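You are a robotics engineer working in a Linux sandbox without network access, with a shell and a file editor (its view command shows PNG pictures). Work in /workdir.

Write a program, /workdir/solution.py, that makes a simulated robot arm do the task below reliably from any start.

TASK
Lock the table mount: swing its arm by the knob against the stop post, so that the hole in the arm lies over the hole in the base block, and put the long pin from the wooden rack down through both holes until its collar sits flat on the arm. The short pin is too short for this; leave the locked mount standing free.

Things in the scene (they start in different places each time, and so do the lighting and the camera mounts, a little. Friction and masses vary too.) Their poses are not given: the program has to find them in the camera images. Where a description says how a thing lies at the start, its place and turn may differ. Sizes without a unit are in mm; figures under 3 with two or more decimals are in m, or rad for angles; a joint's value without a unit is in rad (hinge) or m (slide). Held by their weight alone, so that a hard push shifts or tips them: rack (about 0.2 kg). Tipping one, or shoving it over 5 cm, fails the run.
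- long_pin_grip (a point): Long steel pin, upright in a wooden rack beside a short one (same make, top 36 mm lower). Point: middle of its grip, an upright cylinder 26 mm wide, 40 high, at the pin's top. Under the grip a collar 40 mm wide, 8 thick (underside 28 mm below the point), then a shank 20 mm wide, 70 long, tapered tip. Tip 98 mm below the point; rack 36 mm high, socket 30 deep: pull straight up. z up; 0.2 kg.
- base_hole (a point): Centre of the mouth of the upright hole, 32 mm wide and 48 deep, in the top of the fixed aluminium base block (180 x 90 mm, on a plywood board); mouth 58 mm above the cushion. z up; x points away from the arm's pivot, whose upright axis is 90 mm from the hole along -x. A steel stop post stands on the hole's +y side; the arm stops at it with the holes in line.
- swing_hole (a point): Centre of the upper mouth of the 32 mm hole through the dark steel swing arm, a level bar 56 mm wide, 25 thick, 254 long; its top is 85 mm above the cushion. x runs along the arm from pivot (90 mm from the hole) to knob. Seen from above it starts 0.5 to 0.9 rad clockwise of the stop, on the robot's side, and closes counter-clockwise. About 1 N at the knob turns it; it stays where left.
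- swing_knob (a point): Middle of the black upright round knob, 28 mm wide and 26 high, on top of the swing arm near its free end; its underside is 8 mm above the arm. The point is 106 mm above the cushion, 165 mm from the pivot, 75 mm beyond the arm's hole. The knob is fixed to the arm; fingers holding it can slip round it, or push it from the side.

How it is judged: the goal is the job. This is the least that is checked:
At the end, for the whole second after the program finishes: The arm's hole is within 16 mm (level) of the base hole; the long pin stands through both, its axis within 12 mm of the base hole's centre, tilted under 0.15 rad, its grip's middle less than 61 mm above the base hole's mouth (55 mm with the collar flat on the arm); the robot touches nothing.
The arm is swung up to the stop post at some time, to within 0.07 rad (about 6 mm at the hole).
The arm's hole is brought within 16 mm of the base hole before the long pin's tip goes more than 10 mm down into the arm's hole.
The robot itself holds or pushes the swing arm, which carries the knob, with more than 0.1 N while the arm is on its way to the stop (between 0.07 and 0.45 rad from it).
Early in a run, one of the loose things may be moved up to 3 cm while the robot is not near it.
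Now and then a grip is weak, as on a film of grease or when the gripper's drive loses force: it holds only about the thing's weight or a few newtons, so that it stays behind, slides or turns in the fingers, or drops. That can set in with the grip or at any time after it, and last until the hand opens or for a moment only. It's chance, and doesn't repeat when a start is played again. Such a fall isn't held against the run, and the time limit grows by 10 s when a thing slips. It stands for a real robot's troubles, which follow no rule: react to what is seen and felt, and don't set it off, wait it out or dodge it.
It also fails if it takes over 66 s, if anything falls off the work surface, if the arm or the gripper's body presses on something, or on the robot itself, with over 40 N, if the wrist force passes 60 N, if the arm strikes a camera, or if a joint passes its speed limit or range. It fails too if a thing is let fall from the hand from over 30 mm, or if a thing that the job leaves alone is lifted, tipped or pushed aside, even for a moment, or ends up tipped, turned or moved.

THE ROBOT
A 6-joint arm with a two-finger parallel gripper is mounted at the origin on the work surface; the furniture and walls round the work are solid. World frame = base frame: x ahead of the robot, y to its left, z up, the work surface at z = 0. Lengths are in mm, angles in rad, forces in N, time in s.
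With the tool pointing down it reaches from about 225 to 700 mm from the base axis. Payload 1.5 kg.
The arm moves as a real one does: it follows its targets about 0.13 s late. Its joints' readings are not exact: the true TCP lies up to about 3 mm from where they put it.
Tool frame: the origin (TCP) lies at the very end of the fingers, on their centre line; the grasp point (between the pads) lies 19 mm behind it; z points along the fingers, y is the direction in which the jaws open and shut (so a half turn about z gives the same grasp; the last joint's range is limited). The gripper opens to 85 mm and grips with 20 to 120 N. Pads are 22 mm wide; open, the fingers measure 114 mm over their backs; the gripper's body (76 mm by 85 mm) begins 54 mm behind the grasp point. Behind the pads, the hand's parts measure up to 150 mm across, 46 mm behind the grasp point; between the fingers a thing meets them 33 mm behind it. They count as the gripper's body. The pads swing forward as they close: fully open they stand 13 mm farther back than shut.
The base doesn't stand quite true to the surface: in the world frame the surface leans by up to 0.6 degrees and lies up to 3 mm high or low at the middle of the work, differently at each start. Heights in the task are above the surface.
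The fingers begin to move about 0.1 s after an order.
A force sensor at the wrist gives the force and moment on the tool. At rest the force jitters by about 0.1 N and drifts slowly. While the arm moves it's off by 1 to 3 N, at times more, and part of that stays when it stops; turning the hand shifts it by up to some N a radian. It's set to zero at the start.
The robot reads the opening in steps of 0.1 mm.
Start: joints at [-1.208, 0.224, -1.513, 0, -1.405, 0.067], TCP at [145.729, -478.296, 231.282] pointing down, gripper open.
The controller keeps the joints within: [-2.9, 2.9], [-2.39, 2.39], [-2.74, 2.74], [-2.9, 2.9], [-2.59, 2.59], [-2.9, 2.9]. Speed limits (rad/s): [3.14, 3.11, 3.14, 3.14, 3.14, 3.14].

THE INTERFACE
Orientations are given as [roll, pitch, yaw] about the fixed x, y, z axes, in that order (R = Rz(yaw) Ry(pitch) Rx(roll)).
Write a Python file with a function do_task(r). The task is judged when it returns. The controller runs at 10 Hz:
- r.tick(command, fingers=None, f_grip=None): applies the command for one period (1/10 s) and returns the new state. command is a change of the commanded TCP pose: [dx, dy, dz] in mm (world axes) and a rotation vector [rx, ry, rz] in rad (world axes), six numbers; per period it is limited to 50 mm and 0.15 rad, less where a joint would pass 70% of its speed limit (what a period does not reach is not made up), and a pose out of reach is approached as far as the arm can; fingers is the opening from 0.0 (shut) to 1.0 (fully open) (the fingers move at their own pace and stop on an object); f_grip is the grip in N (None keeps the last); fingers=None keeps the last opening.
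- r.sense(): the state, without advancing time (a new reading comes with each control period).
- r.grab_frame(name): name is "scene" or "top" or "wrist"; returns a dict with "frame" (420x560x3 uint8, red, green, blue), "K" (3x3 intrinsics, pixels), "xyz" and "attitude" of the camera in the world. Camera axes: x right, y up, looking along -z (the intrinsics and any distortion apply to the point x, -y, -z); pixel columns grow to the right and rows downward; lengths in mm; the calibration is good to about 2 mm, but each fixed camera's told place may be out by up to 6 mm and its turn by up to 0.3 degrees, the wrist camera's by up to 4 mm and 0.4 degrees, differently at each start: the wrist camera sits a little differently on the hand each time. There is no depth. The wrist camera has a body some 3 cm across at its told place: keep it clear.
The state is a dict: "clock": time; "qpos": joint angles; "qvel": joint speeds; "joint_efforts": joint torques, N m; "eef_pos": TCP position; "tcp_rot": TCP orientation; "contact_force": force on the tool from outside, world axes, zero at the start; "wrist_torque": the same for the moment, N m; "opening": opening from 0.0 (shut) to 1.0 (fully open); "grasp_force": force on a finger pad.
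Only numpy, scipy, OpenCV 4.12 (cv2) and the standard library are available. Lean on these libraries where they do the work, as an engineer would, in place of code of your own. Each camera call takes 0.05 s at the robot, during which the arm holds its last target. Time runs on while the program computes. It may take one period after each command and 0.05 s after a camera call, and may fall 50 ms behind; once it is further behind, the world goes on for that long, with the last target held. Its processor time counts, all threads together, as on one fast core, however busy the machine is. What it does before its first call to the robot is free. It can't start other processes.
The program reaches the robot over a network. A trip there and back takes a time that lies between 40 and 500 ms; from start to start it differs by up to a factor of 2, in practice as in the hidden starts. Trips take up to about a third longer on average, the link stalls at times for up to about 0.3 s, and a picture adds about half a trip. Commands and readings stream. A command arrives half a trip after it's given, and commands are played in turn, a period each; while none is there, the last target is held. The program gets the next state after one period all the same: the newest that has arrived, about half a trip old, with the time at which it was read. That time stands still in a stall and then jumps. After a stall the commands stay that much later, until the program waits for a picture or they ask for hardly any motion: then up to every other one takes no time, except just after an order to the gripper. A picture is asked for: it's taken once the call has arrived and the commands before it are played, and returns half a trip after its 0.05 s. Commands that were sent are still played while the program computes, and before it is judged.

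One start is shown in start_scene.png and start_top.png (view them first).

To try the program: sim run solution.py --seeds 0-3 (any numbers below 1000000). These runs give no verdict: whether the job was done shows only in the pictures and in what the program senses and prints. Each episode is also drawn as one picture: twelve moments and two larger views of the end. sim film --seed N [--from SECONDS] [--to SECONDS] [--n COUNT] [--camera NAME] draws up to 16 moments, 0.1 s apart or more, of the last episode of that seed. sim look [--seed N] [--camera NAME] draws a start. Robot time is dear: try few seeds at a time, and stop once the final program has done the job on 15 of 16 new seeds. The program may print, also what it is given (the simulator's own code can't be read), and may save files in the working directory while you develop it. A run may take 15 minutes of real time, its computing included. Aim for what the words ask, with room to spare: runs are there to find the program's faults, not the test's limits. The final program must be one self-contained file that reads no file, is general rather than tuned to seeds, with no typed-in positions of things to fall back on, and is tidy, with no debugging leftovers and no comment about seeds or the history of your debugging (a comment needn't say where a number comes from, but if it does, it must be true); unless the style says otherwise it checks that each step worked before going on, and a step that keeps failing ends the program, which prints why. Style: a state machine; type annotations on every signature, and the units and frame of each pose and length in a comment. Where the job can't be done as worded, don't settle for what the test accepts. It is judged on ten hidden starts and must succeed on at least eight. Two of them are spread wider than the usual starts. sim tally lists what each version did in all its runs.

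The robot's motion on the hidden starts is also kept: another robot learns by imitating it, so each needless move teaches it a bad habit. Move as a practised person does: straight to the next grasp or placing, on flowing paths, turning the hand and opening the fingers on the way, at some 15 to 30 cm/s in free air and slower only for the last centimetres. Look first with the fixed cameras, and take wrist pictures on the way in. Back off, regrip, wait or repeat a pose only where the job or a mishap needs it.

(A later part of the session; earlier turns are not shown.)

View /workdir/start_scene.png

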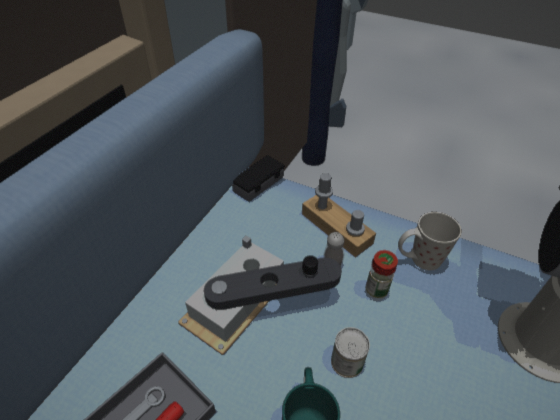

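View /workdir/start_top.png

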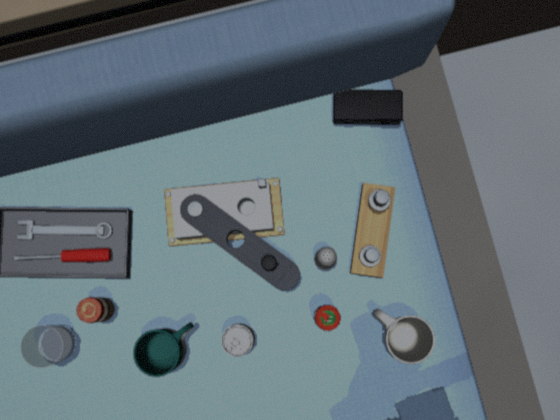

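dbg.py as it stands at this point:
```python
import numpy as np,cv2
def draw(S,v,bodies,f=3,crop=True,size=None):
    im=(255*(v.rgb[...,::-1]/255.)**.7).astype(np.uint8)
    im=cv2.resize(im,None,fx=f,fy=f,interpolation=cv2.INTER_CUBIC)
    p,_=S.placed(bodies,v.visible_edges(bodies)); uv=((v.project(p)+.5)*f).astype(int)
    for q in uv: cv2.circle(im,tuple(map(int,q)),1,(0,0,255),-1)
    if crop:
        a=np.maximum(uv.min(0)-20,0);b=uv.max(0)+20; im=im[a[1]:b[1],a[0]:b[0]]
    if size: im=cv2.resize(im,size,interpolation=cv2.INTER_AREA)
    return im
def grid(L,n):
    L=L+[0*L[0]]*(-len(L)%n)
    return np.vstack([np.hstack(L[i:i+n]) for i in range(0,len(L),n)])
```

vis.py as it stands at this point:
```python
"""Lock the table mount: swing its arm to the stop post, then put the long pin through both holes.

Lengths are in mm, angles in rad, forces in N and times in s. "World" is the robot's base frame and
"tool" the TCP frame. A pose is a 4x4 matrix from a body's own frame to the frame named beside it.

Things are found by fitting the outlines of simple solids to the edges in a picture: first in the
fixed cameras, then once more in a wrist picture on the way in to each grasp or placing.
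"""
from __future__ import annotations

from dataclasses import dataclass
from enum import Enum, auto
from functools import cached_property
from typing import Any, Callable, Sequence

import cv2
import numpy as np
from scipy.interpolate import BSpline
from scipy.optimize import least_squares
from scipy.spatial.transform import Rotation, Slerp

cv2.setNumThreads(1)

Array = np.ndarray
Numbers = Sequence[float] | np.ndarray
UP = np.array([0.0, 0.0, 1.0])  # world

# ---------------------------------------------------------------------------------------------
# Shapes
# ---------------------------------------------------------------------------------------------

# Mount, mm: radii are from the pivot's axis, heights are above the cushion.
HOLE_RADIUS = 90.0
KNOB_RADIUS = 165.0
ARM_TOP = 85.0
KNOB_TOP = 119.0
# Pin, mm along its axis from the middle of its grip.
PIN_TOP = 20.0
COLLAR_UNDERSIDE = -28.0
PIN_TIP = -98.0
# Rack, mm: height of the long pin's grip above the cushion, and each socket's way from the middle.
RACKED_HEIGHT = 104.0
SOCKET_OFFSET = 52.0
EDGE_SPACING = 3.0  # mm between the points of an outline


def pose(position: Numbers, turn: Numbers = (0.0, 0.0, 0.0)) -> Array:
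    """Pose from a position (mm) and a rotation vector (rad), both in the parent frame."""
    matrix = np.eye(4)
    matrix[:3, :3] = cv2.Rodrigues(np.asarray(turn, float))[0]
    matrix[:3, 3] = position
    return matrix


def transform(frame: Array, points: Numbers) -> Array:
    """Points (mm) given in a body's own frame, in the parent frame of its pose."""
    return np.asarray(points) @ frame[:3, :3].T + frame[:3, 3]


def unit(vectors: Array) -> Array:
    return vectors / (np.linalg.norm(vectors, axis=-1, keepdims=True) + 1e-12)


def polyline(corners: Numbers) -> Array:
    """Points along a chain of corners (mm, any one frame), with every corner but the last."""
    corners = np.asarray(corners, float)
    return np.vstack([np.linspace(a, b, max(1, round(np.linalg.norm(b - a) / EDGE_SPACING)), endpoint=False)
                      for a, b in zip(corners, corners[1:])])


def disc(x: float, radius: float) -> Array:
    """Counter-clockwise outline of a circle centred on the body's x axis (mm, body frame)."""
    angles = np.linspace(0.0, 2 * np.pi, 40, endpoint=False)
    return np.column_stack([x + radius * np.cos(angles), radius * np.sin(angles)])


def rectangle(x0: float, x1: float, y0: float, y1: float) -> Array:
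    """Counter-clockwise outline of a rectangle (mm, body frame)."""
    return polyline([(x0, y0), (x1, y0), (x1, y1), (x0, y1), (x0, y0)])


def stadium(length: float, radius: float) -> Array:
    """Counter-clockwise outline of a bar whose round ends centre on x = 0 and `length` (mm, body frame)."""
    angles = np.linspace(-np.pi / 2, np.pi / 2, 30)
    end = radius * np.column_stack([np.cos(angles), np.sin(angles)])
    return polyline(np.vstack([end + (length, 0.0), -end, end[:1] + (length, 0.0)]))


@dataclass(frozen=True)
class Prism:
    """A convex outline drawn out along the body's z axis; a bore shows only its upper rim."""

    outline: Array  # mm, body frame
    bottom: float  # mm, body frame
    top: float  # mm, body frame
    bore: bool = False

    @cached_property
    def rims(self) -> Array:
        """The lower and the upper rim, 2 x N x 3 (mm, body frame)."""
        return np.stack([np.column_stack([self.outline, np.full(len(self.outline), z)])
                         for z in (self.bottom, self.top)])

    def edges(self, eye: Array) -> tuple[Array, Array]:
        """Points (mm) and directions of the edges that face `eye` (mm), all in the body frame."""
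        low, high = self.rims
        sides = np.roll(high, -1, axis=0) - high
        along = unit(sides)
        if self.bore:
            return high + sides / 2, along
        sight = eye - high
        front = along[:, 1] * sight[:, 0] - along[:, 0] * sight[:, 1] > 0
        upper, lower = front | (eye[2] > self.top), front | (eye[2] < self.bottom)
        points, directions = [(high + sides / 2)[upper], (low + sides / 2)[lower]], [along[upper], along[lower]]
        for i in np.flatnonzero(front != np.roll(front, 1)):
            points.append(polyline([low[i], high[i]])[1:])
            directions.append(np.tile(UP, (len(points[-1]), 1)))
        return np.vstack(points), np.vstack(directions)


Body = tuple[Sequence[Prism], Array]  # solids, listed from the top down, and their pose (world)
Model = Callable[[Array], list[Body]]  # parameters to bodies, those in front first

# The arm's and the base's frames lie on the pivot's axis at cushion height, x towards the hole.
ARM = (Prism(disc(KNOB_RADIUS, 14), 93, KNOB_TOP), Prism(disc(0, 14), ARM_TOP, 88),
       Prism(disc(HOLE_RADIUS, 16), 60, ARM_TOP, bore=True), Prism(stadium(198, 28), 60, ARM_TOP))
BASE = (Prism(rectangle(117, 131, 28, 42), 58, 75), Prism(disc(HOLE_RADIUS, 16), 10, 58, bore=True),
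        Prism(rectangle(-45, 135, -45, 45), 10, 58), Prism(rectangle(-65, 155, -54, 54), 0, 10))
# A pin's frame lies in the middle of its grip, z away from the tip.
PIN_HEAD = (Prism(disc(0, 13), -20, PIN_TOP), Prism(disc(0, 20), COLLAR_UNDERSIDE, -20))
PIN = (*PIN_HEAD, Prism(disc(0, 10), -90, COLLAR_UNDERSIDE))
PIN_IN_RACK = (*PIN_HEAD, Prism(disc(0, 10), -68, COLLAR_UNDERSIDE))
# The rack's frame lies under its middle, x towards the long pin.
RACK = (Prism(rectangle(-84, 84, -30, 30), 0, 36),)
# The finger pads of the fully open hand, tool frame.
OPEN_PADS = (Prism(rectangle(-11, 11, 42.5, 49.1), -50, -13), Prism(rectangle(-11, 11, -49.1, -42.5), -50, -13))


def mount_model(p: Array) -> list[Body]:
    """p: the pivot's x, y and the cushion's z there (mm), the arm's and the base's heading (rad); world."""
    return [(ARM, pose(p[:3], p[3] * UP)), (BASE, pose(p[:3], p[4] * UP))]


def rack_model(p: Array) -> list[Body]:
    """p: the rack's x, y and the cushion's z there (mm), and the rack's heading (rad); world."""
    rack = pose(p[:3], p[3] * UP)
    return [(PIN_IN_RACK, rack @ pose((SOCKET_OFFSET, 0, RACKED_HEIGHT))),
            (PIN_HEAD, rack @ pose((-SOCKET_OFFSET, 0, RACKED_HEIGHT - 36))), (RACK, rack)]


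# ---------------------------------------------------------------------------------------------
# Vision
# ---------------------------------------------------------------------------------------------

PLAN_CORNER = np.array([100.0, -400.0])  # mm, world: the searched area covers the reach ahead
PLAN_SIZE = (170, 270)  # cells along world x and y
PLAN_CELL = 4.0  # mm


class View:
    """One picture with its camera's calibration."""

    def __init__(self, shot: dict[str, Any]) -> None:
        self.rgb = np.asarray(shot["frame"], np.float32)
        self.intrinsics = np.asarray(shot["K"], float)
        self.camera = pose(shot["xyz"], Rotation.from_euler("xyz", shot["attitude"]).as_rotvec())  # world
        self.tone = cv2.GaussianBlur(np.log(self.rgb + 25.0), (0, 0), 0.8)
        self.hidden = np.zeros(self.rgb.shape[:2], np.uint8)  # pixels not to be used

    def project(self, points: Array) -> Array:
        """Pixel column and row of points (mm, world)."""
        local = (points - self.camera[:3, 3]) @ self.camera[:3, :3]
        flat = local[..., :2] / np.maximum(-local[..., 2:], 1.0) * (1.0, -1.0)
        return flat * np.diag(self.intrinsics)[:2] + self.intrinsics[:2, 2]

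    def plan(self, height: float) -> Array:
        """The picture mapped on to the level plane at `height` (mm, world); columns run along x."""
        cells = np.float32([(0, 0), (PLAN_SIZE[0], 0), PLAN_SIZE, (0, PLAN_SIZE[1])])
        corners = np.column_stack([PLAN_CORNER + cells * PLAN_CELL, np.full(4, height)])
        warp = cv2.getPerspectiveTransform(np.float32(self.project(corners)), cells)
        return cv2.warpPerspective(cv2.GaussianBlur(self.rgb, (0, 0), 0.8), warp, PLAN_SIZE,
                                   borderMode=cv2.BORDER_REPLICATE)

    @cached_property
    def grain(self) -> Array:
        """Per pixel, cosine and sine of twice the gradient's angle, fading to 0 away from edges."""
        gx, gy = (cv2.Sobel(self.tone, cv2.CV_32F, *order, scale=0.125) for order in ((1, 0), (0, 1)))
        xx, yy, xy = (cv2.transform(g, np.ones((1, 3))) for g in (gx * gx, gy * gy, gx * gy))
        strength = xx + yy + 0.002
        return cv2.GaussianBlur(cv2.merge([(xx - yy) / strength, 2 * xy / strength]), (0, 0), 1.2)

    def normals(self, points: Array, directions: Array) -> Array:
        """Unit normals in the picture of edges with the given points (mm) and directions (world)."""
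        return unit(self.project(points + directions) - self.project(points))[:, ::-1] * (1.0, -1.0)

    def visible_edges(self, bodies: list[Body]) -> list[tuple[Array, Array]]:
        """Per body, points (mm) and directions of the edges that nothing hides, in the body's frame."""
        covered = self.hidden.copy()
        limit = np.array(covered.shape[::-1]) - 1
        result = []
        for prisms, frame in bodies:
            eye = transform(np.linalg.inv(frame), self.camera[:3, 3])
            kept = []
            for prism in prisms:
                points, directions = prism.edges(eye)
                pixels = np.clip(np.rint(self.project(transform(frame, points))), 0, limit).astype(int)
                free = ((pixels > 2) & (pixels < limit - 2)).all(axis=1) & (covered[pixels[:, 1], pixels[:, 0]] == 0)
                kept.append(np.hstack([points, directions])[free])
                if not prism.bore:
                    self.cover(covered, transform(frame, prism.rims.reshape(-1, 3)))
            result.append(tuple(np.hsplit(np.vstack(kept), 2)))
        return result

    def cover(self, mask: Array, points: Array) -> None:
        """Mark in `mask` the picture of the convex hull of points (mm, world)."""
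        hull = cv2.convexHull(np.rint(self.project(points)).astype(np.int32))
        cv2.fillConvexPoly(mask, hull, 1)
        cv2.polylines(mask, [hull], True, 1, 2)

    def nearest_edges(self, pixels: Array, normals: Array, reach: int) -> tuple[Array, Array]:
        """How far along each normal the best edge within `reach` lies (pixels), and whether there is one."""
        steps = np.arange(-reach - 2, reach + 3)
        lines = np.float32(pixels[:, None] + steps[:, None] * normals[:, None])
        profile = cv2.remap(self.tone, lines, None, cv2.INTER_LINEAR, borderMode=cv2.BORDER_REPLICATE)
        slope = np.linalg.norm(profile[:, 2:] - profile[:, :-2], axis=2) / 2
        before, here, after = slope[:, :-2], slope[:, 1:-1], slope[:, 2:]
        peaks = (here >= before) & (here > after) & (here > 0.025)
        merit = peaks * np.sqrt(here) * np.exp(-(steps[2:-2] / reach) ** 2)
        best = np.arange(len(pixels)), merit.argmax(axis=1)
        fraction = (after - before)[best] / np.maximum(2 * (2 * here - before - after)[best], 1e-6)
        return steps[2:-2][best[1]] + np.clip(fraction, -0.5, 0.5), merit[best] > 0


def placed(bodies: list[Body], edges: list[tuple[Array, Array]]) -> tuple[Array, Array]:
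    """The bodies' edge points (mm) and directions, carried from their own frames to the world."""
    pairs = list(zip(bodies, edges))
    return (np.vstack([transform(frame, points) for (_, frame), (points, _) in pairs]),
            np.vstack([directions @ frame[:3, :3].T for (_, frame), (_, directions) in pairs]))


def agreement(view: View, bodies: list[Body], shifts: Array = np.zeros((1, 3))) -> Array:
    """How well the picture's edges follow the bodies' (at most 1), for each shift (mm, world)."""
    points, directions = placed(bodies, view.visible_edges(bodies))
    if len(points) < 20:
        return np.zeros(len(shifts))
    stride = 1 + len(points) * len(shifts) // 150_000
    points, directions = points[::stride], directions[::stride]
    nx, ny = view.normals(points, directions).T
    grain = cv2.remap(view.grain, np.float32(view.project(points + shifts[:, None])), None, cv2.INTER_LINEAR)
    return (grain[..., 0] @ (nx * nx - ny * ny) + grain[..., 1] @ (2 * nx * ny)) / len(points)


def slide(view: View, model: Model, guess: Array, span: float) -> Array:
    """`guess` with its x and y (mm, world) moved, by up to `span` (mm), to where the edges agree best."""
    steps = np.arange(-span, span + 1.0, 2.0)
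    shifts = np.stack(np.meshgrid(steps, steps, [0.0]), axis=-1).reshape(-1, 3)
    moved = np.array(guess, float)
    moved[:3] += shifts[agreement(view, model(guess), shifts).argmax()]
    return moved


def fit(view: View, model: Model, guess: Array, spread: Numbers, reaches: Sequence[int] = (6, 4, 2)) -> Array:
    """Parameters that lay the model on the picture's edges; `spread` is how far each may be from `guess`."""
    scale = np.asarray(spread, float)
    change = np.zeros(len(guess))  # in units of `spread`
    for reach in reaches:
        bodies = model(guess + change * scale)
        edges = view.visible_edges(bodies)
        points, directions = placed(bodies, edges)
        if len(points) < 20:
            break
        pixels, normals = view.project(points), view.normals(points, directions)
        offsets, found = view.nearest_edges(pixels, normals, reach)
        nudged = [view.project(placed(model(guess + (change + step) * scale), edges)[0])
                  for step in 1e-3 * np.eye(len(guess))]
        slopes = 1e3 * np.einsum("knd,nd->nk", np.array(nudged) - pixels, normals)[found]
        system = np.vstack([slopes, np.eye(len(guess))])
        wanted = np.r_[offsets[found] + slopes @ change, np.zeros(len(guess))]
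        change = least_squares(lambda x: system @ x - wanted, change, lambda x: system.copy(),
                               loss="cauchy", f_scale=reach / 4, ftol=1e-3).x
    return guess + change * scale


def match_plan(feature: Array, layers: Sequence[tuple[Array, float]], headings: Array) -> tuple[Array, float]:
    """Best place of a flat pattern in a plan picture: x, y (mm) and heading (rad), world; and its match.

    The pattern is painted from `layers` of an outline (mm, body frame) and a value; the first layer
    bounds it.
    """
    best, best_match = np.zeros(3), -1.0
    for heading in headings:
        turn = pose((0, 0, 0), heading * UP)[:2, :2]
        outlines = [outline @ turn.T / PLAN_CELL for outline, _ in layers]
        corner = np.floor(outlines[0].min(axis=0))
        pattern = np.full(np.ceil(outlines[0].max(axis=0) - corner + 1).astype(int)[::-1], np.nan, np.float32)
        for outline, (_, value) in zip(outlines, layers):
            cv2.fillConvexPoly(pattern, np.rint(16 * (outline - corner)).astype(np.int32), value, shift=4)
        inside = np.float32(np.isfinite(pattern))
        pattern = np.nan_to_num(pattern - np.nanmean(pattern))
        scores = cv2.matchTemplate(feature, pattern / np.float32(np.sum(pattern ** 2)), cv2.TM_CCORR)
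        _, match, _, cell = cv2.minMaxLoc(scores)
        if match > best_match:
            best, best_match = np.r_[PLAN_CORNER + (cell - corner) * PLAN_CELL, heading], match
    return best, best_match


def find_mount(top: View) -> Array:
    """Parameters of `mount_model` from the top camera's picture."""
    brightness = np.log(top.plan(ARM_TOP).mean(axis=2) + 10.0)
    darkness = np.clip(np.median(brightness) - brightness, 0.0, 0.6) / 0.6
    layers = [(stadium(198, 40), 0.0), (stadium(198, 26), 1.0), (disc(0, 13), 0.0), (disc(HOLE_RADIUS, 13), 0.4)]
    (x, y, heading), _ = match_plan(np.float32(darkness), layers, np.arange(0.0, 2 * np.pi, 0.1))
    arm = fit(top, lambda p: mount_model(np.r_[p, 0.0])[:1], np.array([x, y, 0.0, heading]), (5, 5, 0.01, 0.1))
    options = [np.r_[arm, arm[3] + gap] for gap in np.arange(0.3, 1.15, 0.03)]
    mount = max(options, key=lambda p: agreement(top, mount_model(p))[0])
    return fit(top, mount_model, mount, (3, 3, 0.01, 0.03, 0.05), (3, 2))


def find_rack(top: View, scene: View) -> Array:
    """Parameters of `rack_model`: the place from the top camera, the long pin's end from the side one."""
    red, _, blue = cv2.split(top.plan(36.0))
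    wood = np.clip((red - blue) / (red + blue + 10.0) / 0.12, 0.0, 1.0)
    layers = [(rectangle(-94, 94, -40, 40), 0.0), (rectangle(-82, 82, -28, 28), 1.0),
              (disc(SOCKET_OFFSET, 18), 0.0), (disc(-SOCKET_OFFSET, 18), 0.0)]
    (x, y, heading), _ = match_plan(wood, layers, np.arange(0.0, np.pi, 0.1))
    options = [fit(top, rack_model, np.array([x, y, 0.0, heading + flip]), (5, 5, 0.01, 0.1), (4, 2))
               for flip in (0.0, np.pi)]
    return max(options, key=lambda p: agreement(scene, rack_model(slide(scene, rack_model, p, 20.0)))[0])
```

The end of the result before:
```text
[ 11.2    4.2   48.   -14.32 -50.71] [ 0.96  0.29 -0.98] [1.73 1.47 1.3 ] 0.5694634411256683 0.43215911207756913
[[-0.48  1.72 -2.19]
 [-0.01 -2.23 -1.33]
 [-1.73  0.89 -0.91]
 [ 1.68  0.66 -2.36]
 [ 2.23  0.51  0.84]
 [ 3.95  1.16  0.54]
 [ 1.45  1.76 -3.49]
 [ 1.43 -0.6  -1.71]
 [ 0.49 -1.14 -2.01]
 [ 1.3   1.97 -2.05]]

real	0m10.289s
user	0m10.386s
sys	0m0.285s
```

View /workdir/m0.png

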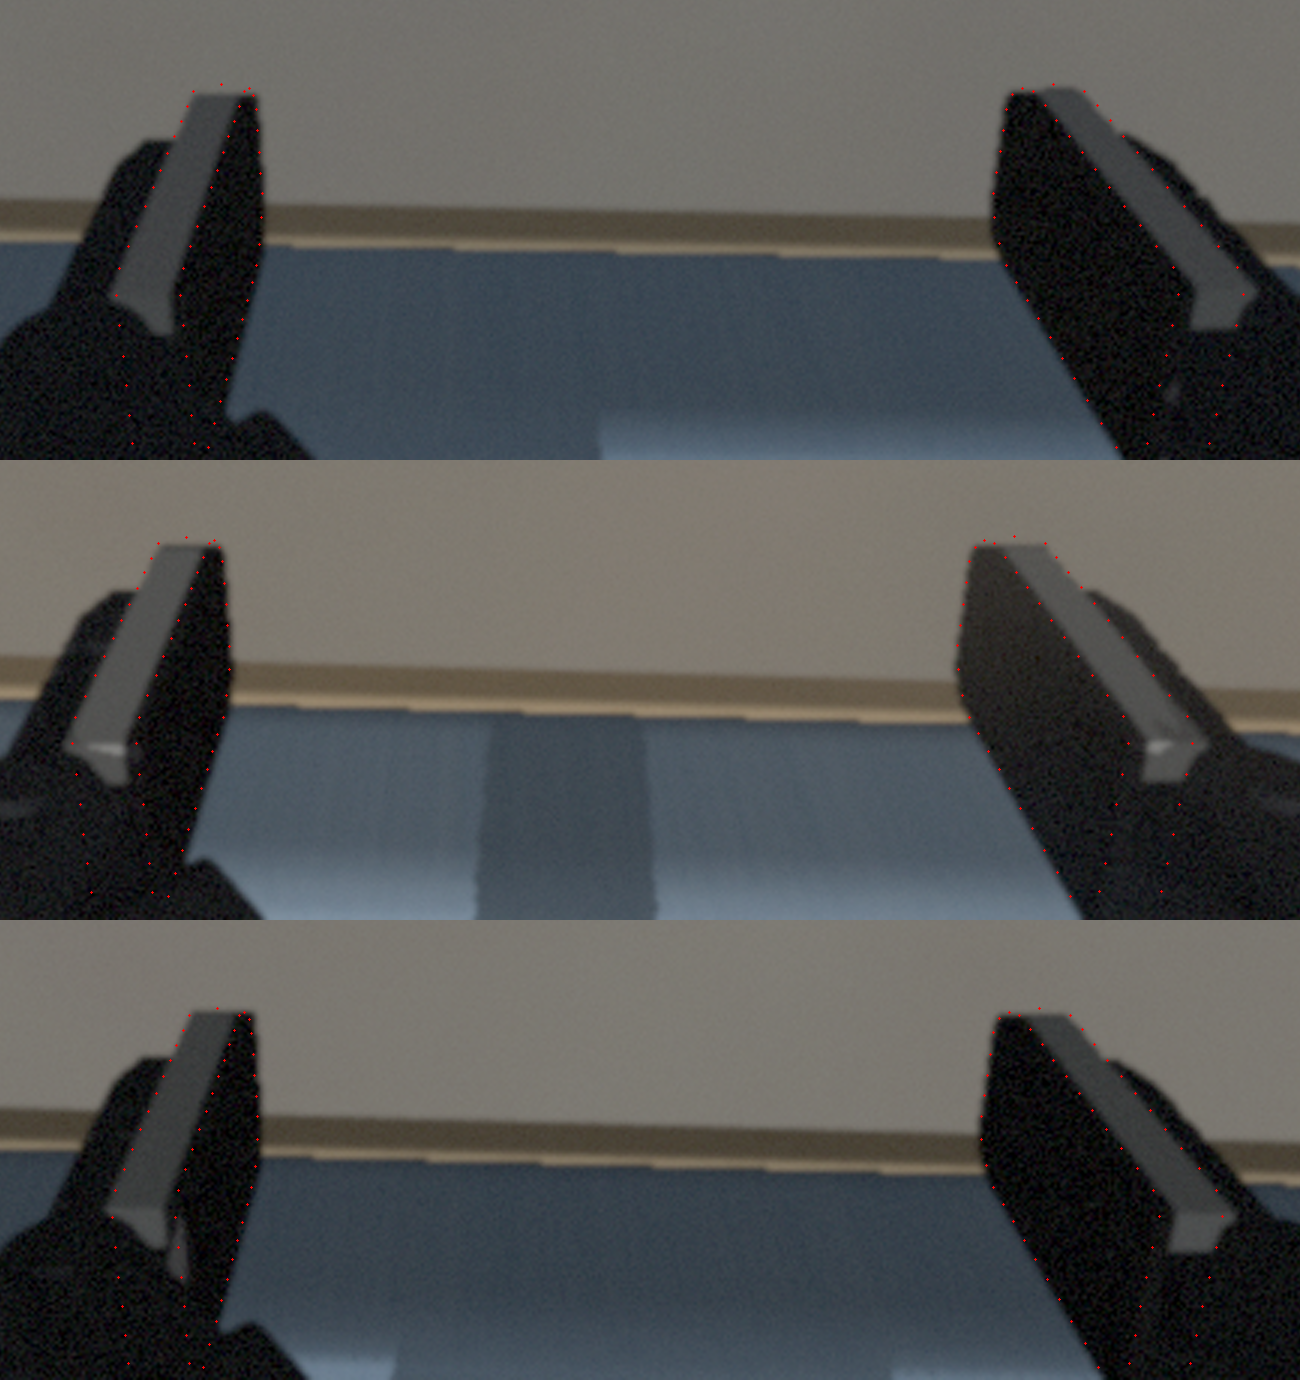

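```bash
cd /workdir; python3 - <<'E'
s=open('vis.py').read()
s=s.replace('''# The finger pads of the fully open hand, tool frame.
OPEN_PADS = (Prism(rectangle(-11, 11, 42.5, 49.1), -50, -13), Prism(rectangle(-11, 11, -49.1, -42.5), -50, -13))
''','''# The pads of the fully open hand, in a frame at the TCP whose y is the tool's z and whose z is the tool's -y.
PAD_FACE = polyline([(-11.2, -51), (11.2, -51), (11.2, -18.4), (7, -14.2), (-7, -14.2), (-11.2, -18.4), (-11.2, -51)])
OPEN_PADS = (Prism(PAD_FACE, 42.9, 48.5), Prism(PAD_FACE, -48.5, -42.9))
PADS_IN_TOOL = pose((0, 0, 0), (np.pi / 2, 0, 0))
''')
s=s.replace("from scipy.interpolate import BSpline\n","").replace("        inside = np.float32(np.isfinite(pattern))\n","")
open('vis.py','w').write(s)
E
cat > mot.py <<'E'


def wrist_camera_error(wrist: View, tool: Array) -> Array:
    """The wrist camera's true place less its told one (mm, tool frame), from its view of the open pads."""
    def pads(shift: Array) -> list[Body]:
        return [(OPEN_PADS, pose(shift) @ tool @ PADS_IN_TOOL)]

    shift = fit(wrist, pads, slide(wrist, pads, np.zeros(3), 8.0), (4, 4, 4), (8, 6, 4, 2))
    trusted = agreement(wrist, pads(shift))[0] > 0.3 and np.linalg.norm(shift) < 8.0
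    return -shift @ tool[:3, :3] if trusted else np.zeros(3)


# ---------------------------------------------------------------------------------------------
# Motion
# ---------------------------------------------------------------------------------------------

PERIOD = 0.1  # s
FULL_OPENING = 85.0  # mm
GRIP_FORCE = 25.0  # N
FREE_SPEED = 280.0  # mm/s
ACCELERATION = 700.0  # mm/s^2
TURN_SPEED = 1.1  # rad/s
KNOCK_FORCE = 15.0  # N, stops a move


def hand_down(position: Numbers, yaw: float) -> Array:
    """Pose (world) of the tool pointing down at `position` (mm), its x axis heading `yaw` (rad)."""
    return pose(position, Rotation.from_euler("xyz", (np.pi, 0.0, yaw)).as_rotvec())


def rounded(corners: Sequence[Array], radii: Sequence[float]) -> Array:
    """A path through `corners` (mm, world) that cuts each inner one from up to its radius (mm) before it."""
    t = np.linspace(0.0, 1.0, 25)[:, None]
    chain = [corners[0]]
    for following, corner, radius, last in zip(corners[2:], corners[1:], radii, np.arange(len(radii))[::-1] == 0):
        back, ahead = chain[-1] - corner, following - corner
        entry = corner + unit(back) * min(radius, np.linalg.norm(back))
        leave = corner + unit(ahead) * min(radius, np.linalg.norm(ahead) * (1.0 if last else 0.5))
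        chain.extend((1 - t) ** 2 * entry + 2 * t * (1 - t) * corner + t ** 2 * leave)
    return np.array([*chain, corners[-1]])


def timed(path: Array, speed: float, landing: float) -> tuple[Array, Array]:
    """Points of `path` (mm, world) one period apart, and the share of its length done at each.

    The speed (mm/s) is eased at the ends and in bends, and held to `landing` (mm/s) for the last 12 mm.
    """
    along = np.r_[0.0, np.cumsum(np.linalg.norm(np.diff(path, axis=0), axis=1) + 1e-6)]
    marks, step = np.linspace(0.0, along[-1], 150, retstep=True)
    points = np.column_stack([np.interp(marks, along, column) for column in path.T])
    bend = np.linalg.norm(np.gradient(unit(np.gradient(points, axis=0)), step, axis=0), axis=1)
    limits = np.minimum(speed, np.sqrt(1.5 * ACCELERATION / (bend + 1e-9)))
    limits = np.where(marks > along[-1] - 12.0, np.minimum(limits, landing), limits)
    limits[[0, -1]] = 0.0
    speeds = np.sqrt((limits ** 2 + 2 * ACCELERATION * np.abs(marks[:, None] - marks)).min(axis=1))
    times = np.r_[0.0, np.cumsum(2 * step / (speeds[1:] + speeds[:-1]))]
    reached = np.interp(np.linspace(0.0, times[-1], int(np.ceil(times[-1] / PERIOD)) + 1)[1:], times, marks)
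    return np.column_stack([np.interp(reached, along, column) for column in path.T]), reached / along[-1]


class Hand:
    """The robot, driven by tool poses."""

    def __init__(self, robot: Any) -> None:
        self.robot = robot
        self.state = robot.sense()
        self.target = self.tool  # commanded tool pose, world
        self.force_zero = np.zeros(3)  # N, world
        self.camera_error = np.zeros(3)  # mm, tool frame

    @property
    def tool(self) -> Array:
        """The tool's pose (world) as last read."""
        return pose(self.state["eef_pos"], Rotation.from_euler("xyz", self.state["tcp_rot"]).as_rotvec())

    @property
    def position(self) -> Array:
        """The commanded TCP position (mm, world)."""
        return self.target[:3, 3].copy()

    @property
    def force(self) -> Array:
        """Force on the tool since the last taring (N, world)."""
        return self.state["contact_force"] - self.force_zero

    @property
    def gap(self) -> float:
        """The jaws' opening (mm)."""
        return self.state["opening"] * FULL_OPENING

    def tare(self) -> None:
        self.force_zero = np.array(self.state["contact_force"])

    def step(self, target: Array, gap: float | None = None) -> None:
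        """One period towards a tool pose (world) and, if given, an opening (mm)."""
        turn = Rotation.from_matrix(target[:3, :3] @ self.target[:3, :3].T).as_rotvec()
        self.state = self.robot.tick(np.r_[target[:3, 3] - self.position, turn],
                                     None if gap is None else gap / FULL_OPENING, GRIP_FORCE)
        self.target = target

    def wait(self, until: Callable[[], bool], seconds: float) -> bool:
        """Hold still until a condition is met; False if it is not in time."""
        for _ in range(round(seconds / PERIOD)):
            if until():
                return True
            self.step(self.target)
        return until()

    def follow(self, path: Array, goal: Array, speed: float = FREE_SPEED, landing: float = FREE_SPEED,
               gap: float | None = None, stop: Callable[[], bool] = lambda: False) -> bool:
        """Run along `path` (mm, world), turning evenly into the attitude of the pose `goal` (world).

        The jaws go to `gap` (mm) on the way. False if a knock or `stop` ended the move early.
        """
        attitudes = Rotation.from_matrix([self.target[:3, :3], goal[:3, :3]])
        angle = (attitudes[1] * attitudes[0].inv()).magnitude()
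        length = np.linalg.norm(np.diff(path, axis=0), axis=1).sum()
        points, shares = timed(path, min(speed, TURN_SPEED * (length + 1e-3) / (angle + 1e-6)), landing)
        for point, turn in zip(points, Slerp([0, 1], attitudes)(np.clip(shares, 0, 1)).as_rotvec()):
            self.step(pose(point, turn), gap)
            gap = None
            if np.linalg.norm(self.force) > KNOCK_FORCE or stop():
                return False
        return True

    def move(self, goal: Array, via: Sequence[tuple[Array, float]] = (), **options: Any) -> bool:
        """`follow` to the pose `goal` by way of corners (mm, world), each with its rounding (mm)."""
        corners = [self.position, *(corner for corner, _ in via), goal[:3, 3]]
        return self.follow(rounded(corners, [radius for _, radius in via]), goal, **options)

    def settle(self) -> None:
        """Wait until the readings show the last move finished."""
        self.wait(lambda: np.linalg.norm(self.tool[:3, 3] - self.position) < 5.0
                  and np.abs(self.state["qvel"]).max() < 0.015, 1.5)

    def grip(self, width: float) -> bool:
        """Close the jaws; True if they hold something of the given width (mm)."""
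        self.step(self.target, 0.0)
        self.wait(lambda: self.gap < width - 4.0 or (self.state["grasp_force"] > 10.0 and self.gap < width + 2.0), 2.0)
        return abs(self.gap - width) < 4.0

    def look(self, camera: str) -> View:
        """A picture; the wrist camera's place is corrected."""
        view = View(self.robot.grab_frame(camera))
        self.state = self.robot.sense()
        if camera == "wrist":
            view.camera[:3, 3] += self.target[:3, :3] @ self.camera_error
        return view


# ---------------------------------------------------------------------------------------------
# The job
# ---------------------------------------------------------------------------------------------

class Job:
    def __init__(self, robot):
        self.hand = Hand(robot)

    def on_arm(self, radius, heading, height):
        return self.mount[:3] + (radius * np.cos(heading), radius * np.sin(heading), height)

    def run(self):
        h = self.hand
        top, scene, wrist = h.look("top"), h.look("scene"), h.look("wrist")
        self.mount, self.rack = find_mount(top), find_rack(top, scene)
        h.camera_error = wrist_camera_error(wrist, h.tool)
        print('top', self.mount, self.rack, h.camera_error)
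        goal = hand_down(self.on_arm(KNOB_RADIUS, self.mount[3], 195), self.mount[3] + np.pi)
        mid = (h.position + goal[:3, 3]) / 2
        mid[:2] = unit(mid[:2]) * 450; mid[2] = 260
        h.move(goal, [(mid, 1000)], gap=55)
        v = h.look("wrist"); h.tare()
        self.mount = fit(v, mount_model, slide(v, mount_model, self.mount, 20), (4, 4, 3, .02, .02))
        print('wrist', self.mount, agreement(v, mount_model(self.mount)))
        m = self.mount
        goal = hand_down(self.on_arm(KNOB_RADIUS, m[3], 96), m[3] + np.pi)
        h.move(goal, [(goal[:3, 3] + 50 * UP, 30)], landing=90)
        print(h.grip(28), h.gap)
        arc = np.array([self.on_arm(KNOB_RADIUS, a, 96) for a in np.linspace(m[3], m[4] - .01, 40)])
        print(h.follow(arc, hand_down(arc[-1], m[4] + np.pi), speed=150, landing=50))
        a = m[4] - .01
        t = np.array([-np.sin(a), np.cos(a), 0])
        while a < m[4] + .04 and h.force @ t > -5:
            a += .5 / 165
            h.step(hand_down(self.on_arm(KNOB_RADIUS, a, 96), m[4] + np.pi))
        print('stop', a - m[4], h.force)
        h.step(h.target, 55); h.wait(lambda: h.gap > 33, 1.5)
        pin = rack_model(self.rack)[0][1][:3, 3]
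        goal = hand_down(pin + 70 * UP, m[4] + np.pi)
        h.move(goal, [(h.position + 75 * UP, 45)])
        v = h.look("wrist"); h.tare()
        self.rack = fit(v, rack_model, slide(v, rack_model, self.rack, 44), (4, 4, 3, .05))
        print('rack', self.rack, agreement(v, rack_model(self.rack)))
        pin = rack_model(self.rack)[0][1][:3, 3]
        pm = lambda p: [(PIN_IN_RACK, pose(p[:3], (p[3], p[4], 0)))]
        p = fit(v, pm, np.r_[pin, 0, 0], (3, 3, .5, .05, .05)); print('pin', pin, p, agreement(v, pm(p)))
        goal = hand_down(p[:3] - 13 * UP, m[4] + np.pi)
        h.move(goal, [(goal[:3, 3] + 55 * UP, 15)], landing=90)
        print(h.grip(26), h.gap)
        goal = hand_down(self.on_arm(HOLE_RADIUS, m[4], 205), m[4] + np.pi)
        up = h.position; up[2] = 235
        h.move(goal, [(up, 70), (goal[:3, 3] + 30 * UP, 40)])
        v = h.look("wrist"); h.tare()
        m[3] = m[4]
        self.mount = fit(v, mount_model, m, (4, 4, 3, .02, .02)); m = self.mount
        print('wrist', self.mount, agreement(v, mount_model(self.mount)))
        goal = hand_down(self.on_arm(HOLE_RADIUS, m[3], 85 + 15 + 2), m[4] + np.pi)
        h.move(goal, [(goal[:3, 3] + 92 * UP, 8)], speed=120, landing=50)
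        for i in range(12):
            if h.force[2] > 4: break
            h.step(pose(-.6 * UP) @ h.target)
        print('seat', i, h.force)
        h.step(h.target, 55); h.wait(lambda: h.gap > 33, 1.5)
        h.move(pose(70 * UP) @ h.target)
        h.look("wrist")


def do_task(r: Any) -> None:
    Job(r).run()
E
cat > wrap.py <<'E'

import pickle as _pk, time as _tm
np.set_printoptions(precision=3,suppress=True,linewidth=170)
_do=do_task
class _R:
    def __init__(s,r): s.r=r; s.log=[]; s.pics=[]
    def sense(s): return s.r.sense()
    def tick(s,c,f=None,g=None):
        st=s.r.tick(c,f,g); s.log.append((np.array(c),f,st)); return st
    def grab_frame(s,n):
        d=s.r.grab_frame(n); s.pics.append((n,len(s.log),d,s.r.sense())); return d
def do_task(r):
    w=_R(r)
    try: _do(w)
    finally:
        name='/workdir/data/r%d.pkl'%(int(w.pics[0][2]['frame'].sum())%100000); print(name)
        _pk.dump((w.log,w.pics),open(name,'wb'))
E
cat vis.py mot.py > solution.py; cat solution.py wrap.py > dev.py; sim run dev.py --seeds 3
```

```text
seed 3: ran (12.22 s, 0.17 s of it while the program computed)
  peaks (forces smoothed over 0.04 s; joint_speed as a share of its limit): {'wrist_N': 42.52, 'joint_speed': 0.53}
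  printed:
    top [534.444 377.312   0.      4.205   4.749] [506.482  69.333  -0.      6.154] [-1.061 -0.746  1.438]
    wrist [533.911 382.598  -2.493   4.206   4.749] [0.707]
    True 27.04174473067916
    False
    stop -0.006969696969696848 [ -4.668 -13.239  19.884]
    rack [506.598  72.444  -1.547   6.156] [0.41]
    pin [558.176  65.836 102.453] [555.008  62.731  92.199   0.036  -0.003] [0.446]
    True 25.634367681498826
    wrist [534.045 382.943  -2.519   4.75    4.749] [0.047]
    seat 11 [ -7.766   2.307 -24.685]
    /workdir/data/r49345.pkl
seed 3 drawn, picture: /workdir/pics/film_3_3.png
1 run
```

View /workdir/pics/film_3_3.png

```bash
cd /workdir; cat > show.py <<'E'
import pickle,sys,numpy as np,cv2
from dbg import *
np.set_printoptions(precision=1,suppress=True,linewidth=170,floatmode='fixed')
log,pics=pickle.load(open(f'data/r{sys.argv[1]}.pkl','rb'))
a,b=(int(sys.argv[2]),int(sys.argv[3])) if len(sys.argv)>2 else (0,9999)
p=pics[0][3]['eef_pos'].copy();at={x[1]:x[0] for x in pics}
for i,(c,f,s) in enumerate(log):
    p=p+c[:3]
    if a<=i<b:
        if i in at:print('pic',at[i])
        print(i,'%.2f'%s['clock'],p,s['eef_pos']-p,s['contact_force'],'%.1f %.0f'%(s['opening']*85,s['grasp_force']),f if f is not None else '')
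cv2.imwrite('m0.png',grid([cv2.resize((255*(x[2]['frame'][...,::-1]/255)**.7).astype(np.uint8),None,fx=1.5,fy=1.5) for x in pics[3:]],2))
E
python3 show.py 49345 28 200
```

View /workdir/m0.png

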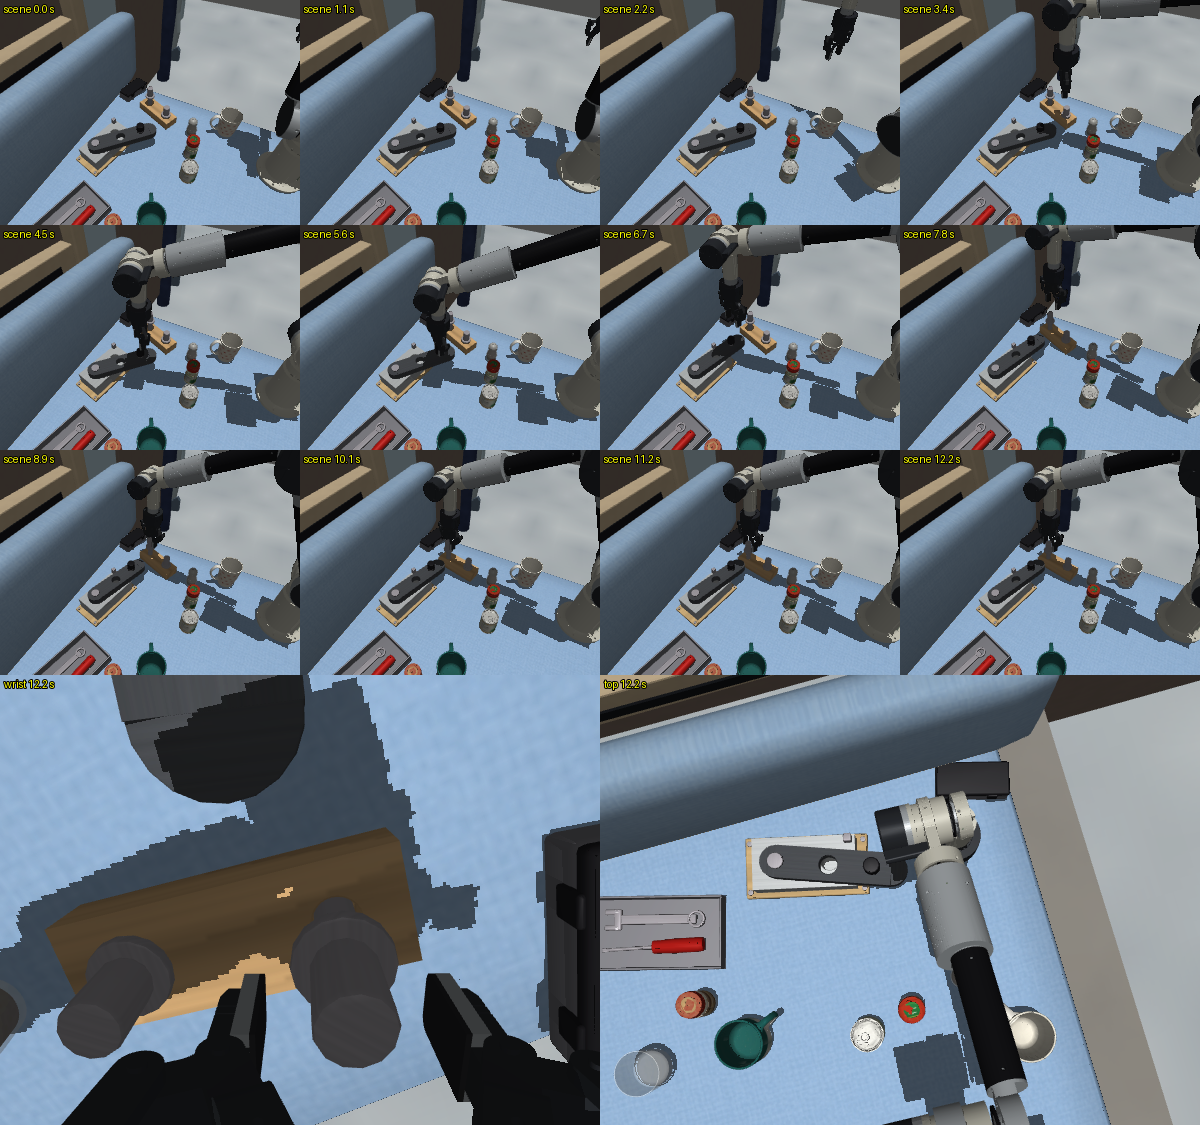

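```text
28 3.39 [448.2 180.6 203.1] [-10.5 -51.9   9.2] [-1.0 -1.6 -0.5] 55.0 0 
29 3.51 [451.1 203.5 199.7] [ -8.3 -43.7   8.4] [-0.8  0.4  0.9] 55.0 0 
30 3.61 [452.8 219.9 197.1] [ -6.5 -34.9   7.3] [-0.6  0.4 -0.0] 55.0 0 
31 3.70 [453.8 229.0 195.7] [ -5.2 -24.8   5.7] [ 0.5  0.5 -0.2] 55.0 0 
32 3.80 [454.2 233.1 195.0] [ -3.6 -13.9   3.7] [ 0.2  1.2 -0.5] 55.0 0 
pic wrist
33 4.03 [454.2 233.4 192.2] [-0.7 -1.6  3.6] [-0.1 -0.2 -0.1] 55.0 0 
34 4.13 [454.1 234.3 183.9] [ 0.2 -1.7 11.2] [-0.3 -0.4 -0.2] 55.0 0 
35 4.23 [454.1 235.6 169.9] [ 2.9 -1.1 22.5] [0.6 0.1 0.6] 55.0 0 
36 4.33 [454.0 237.2 150.4] [ 2.9 -1.5 31.2] [-0.4 -1.3 -0.5] 55.0 0 
37 4.42 [453.9 238.1 129.4] [ 1.9 -1.8 38.7] [-0.2  0.3  0.2] 55.0 0 
38 4.53 [453.9 238.3 113.8] [ 1.7 -0.6 33.6] [-0.4  0.6 -0.0] 55.0 0 
39 4.62 [453.9 238.3 103.8] [ 1.2 -0.1 24.3] [-1.1  0.2 -0.3] 55.0 0 
40 4.73 [453.9 238.3  96.3] [ 0.8 -0.1 16.1] [-0.0  0.1 -1.0] 55.0 0 
41 4.83 [453.9 238.3  93.5] [ 0.7 -0.2 10.0] [-0.4  0.4 -0.7] 55.0 0 
42 4.92 [453.9 238.3  93.5] [ 0.4 -0.3  3.6] [-0.1 -0.2 -1.1] 55.0 0 0.0
43 5.03 [453.9 238.3  93.5] [ 0.3 -0.3  1.2] [-0.1 -0.3 -0.8] 50.4 0 
44 5.12 [453.9 238.3  93.5] [ 0.5 -0.2  1.0] [-0.1 -0.2 -0.3] 35.6 0 
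45 5.23 [453.9 238.3  93.5] [ 0.5 -0.2  1.1] [-1.5 -2.1  7.4] 27.0 28 
46 5.33 [456.6 236.8  93.5] [-2.2  1.2  1.1] [-1.3 -2.0  7.0] 27.0 29 
47 5.42 [464.8 232.8  93.5] [-10.4   5.3   1.0] [-1.6 -2.8 12.7] 27.0 29 
48 5.53 [477.5 227.5  93.5] [-19.6   8.7   1.0] [ -3.1 -10.4  20.8] 27.0 30 
49 5.63 [538.9 217.7  93.5] [-71.7  14.2   1.1] [ -4.5 -12.6  20.1] 27.0 30 
50 5.72 [538.9 217.7  93.5] [-51.6   6.8   1.3] [-15.3 -22.2  18.5] 27.0 30 0.6470588235294118
51 5.83 [538.9 217.7  93.5] [-18.5   3.6  -0.1] [ 3.8 -0.4  1.1] 33.0 0 
52 5.92 [538.9 217.7  93.5] [-14.7   3.7  -3.4] [-0.6  0.1 -0.8] 46.4 0 
53 6.03 [538.9 217.7  96.7] [-15.2   3.3  -6.1] [-0.7 -0.2 -0.3] 55.0 0 
54 6.12 [538.9 217.7 106.1] [-14.4   2.9 -13.9] [-0.2 -0.4 -0.4] 55.0 0 
55 6.22 [538.9 217.7 121.7] [-14.1   2.2 -25.4] [-1.0 -0.2 -1.2] 55.0 0 
56 6.33 [539.2 215.1 142.7] [-13.8   4.4 -34.5] [-0.9 -0.1 -0.9] 55.0 0 
57 6.43 [540.4 205.6 158.6] [-13.9  12.9 -30.7] [ 0.1 -0.0 -1.1] 55.0 0 
58 6.53 [542.4 189.0 167.7] [-14.7  25.5 -22.3] [-1.4  0.3 -0.4] 55.0 0 
59 6.63 [545.4 164.7 170.4] [-15.9  37.6  -9.4] [0.4 1.7 0.7] 55.0 0 
60 6.72 [548.7 138.5 171.3] [-15.1  47.1  -1.4] [ 0.5  1.0 -0.0] 55.0 0 
61 6.83 [551.9 112.3 172.2] [-13.7  49.6   2.5] [-0.4  0.0 -0.4] 55.0 0 
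62 6.92 [554.6  90.6 173.0] [-13.6  44.9   2.5] [ 0.2 -0.2 -0.0] 55.0 0 
63 7.03 [556.5  75.1 173.6] [-12.7  35.5   2.8] [ 1.0 -1.5 -0.5] 55.0 0 
64 7.12 [557.7  65.7 173.9] [-11.2  24.3   3.3] [ 0.7 -0.6 -1.4] 55.0 0 
65 7.22 [558.0  62.6 174.0] [-10.1  13.0   3.2] [ 0.8 -0.5 -0.4] 55.0 0 
pic wrist
66 7.53 [557.8  62.6 170.7] [-11.2   2.0   4.4] [-0.0 -0.3 -0.3] 55.0 0 
67 7.63 [557.0  62.7 160.8] [-11.5   1.7  13.2] [ 0.1  0.0 -0.0] 55.0 0 
68 7.73 [555.8  62.7 144.4] [-11.1   1.5  25.5] [-0.1 -0.6  0.4] 55.0 0 
69 7.83 [555.0  62.7 122.0] [-10.0   1.6  37.5] [ 0.1 -1.2  0.8] 55.0 0 
70 7.93 [555.0  62.7 103.1] [-11.1   1.4  37.9] [-1.1  0.3  0.9] 55.0 0 
71 8.04 [555.0  62.7  90.9] [-12.3   1.2  27.6] [-0.5 -0.5 -0.6] 55.0 0 
72 8.14 [555.0  62.7  82.5] [-12.9   1.3  19.4] [-0.6 -0.5 -0.5] 55.0 0 
73 8.24 [555.0  62.7  79.2] [-12.4   1.4  11.3] [-0.5 -0.2 -0.6] 55.0 0 
74 8.34 [555.0  62.7  79.2] [-12.3   1.4   4.2] [-0.3 -0.7 -0.4] 55.0 0 0.0
75 8.44 [555.0  62.7  79.2] [-11.7   1.4   1.9] [ 2.0 -1.4 14.4] 48.0 8 
76 8.54 [555.0  62.7  79.2] [-7.2  1.4  3.6] [ 8.3 -4.7 42.3] 33.3 21 
77 8.63 [555.0  62.7  79.2] [-5.6  1.4  4.4] [ 9.5 -3.5 35.8] 25.6 40 
78 8.74 [555.0  62.7  82.8] [-5.6  1.4  0.8] [ 9.7 -3.4 36.0] 25.6 40 
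pic wrist
79 8.97 [554.8  65.8  84.3] [-5.9 -1.7 -0.5] [ 7.1 -1.8 22.4] 25.5 39 
80 9.07 [554.1  74.4  88.3] [ -5.9 -10.4  -4.5] [ 6.6 -1.5 18.1] 25.5 38 
81 9.17 [553.3  84.9  93.3] [ -8.1 -18.0  -9.3] [ 3.0 -2.4  7.8] 25.4 34 
82 9.28 [553.3  84.9  92.7] [-13.7  -8.8  -8.2] [-1.2 -0.6 -3.4] 25.3 28 
83 9.37 [553.3  84.9  92.1] [-14.4  -1.9  -4.6] [-0.9  0.2 -2.5] 25.3 28 
84 9.47 [553.3  84.9  91.5] [-13.2   0.6  -1.4] [-0.8 -0.8 -2.4] 25.3 27 
85 9.57 [553.3  84.9  90.9] [-12.9   1.0  -0.3] [-0.8 -0.9 -2.4] 25.3 27 
86 9.67 [553.3  84.9  90.3] [-12.8   1.2   0.4] [-0.7 -0.7 -2.5] 25.3 27 
87 9.78 [553.3  84.9  89.7] [-12.8   1.4   1.1] [-0.6 -0.7 -2.4] 25.3 28 
88 9.88 [553.3  84.9  89.1] [-12.8   1.5   1.7] [-0.6 -0.8 -2.6] 25.3 28 
89 9.97 [553.3  84.9  88.5] [-12.8   1.6   2.3] [-0.4 -0.9 -2.6] 25.3 28 
90 10.07 [553.3  84.9  87.9] [-12.5   1.7   2.9] [-0.8 -0.3 -2.6] 25.3 27 
91 10.17 [553.3  84.9  87.3] [-11.7   1.9   3.4] [-1.0 -0.5 -2.6] 25.3 27 
92 10.26 [553.3  84.9  86.7] [-11.2   2.1   4.0] [-1.2 -0.9 -2.4] 25.3 27 
93 10.38 [553.3  84.9  86.1] [-10.5   2.2   4.6] [-1.3 -0.5 -2.1] 25.3 27 
94 10.47 [553.3  84.9  86.1] [-10.4   2.2   3.7] [-1.7 -0.5 -2.5] 25.3 27 0.6470588235294118
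95 10.57 [553.3  84.9  86.1] [-10.1   2.3   2.7] [-0.2  0.0 -0.1] 30.1 0 
96 10.68 [553.3  84.9  86.1] [-10.1   2.3   2.4] [-0.5 -0.2 -0.3] 45.9 0 
97 10.77 [553.3  84.9  88.9] [-10.1   2.3  -0.7] [-0.4 -0.3 -0.4] 54.9 0
```

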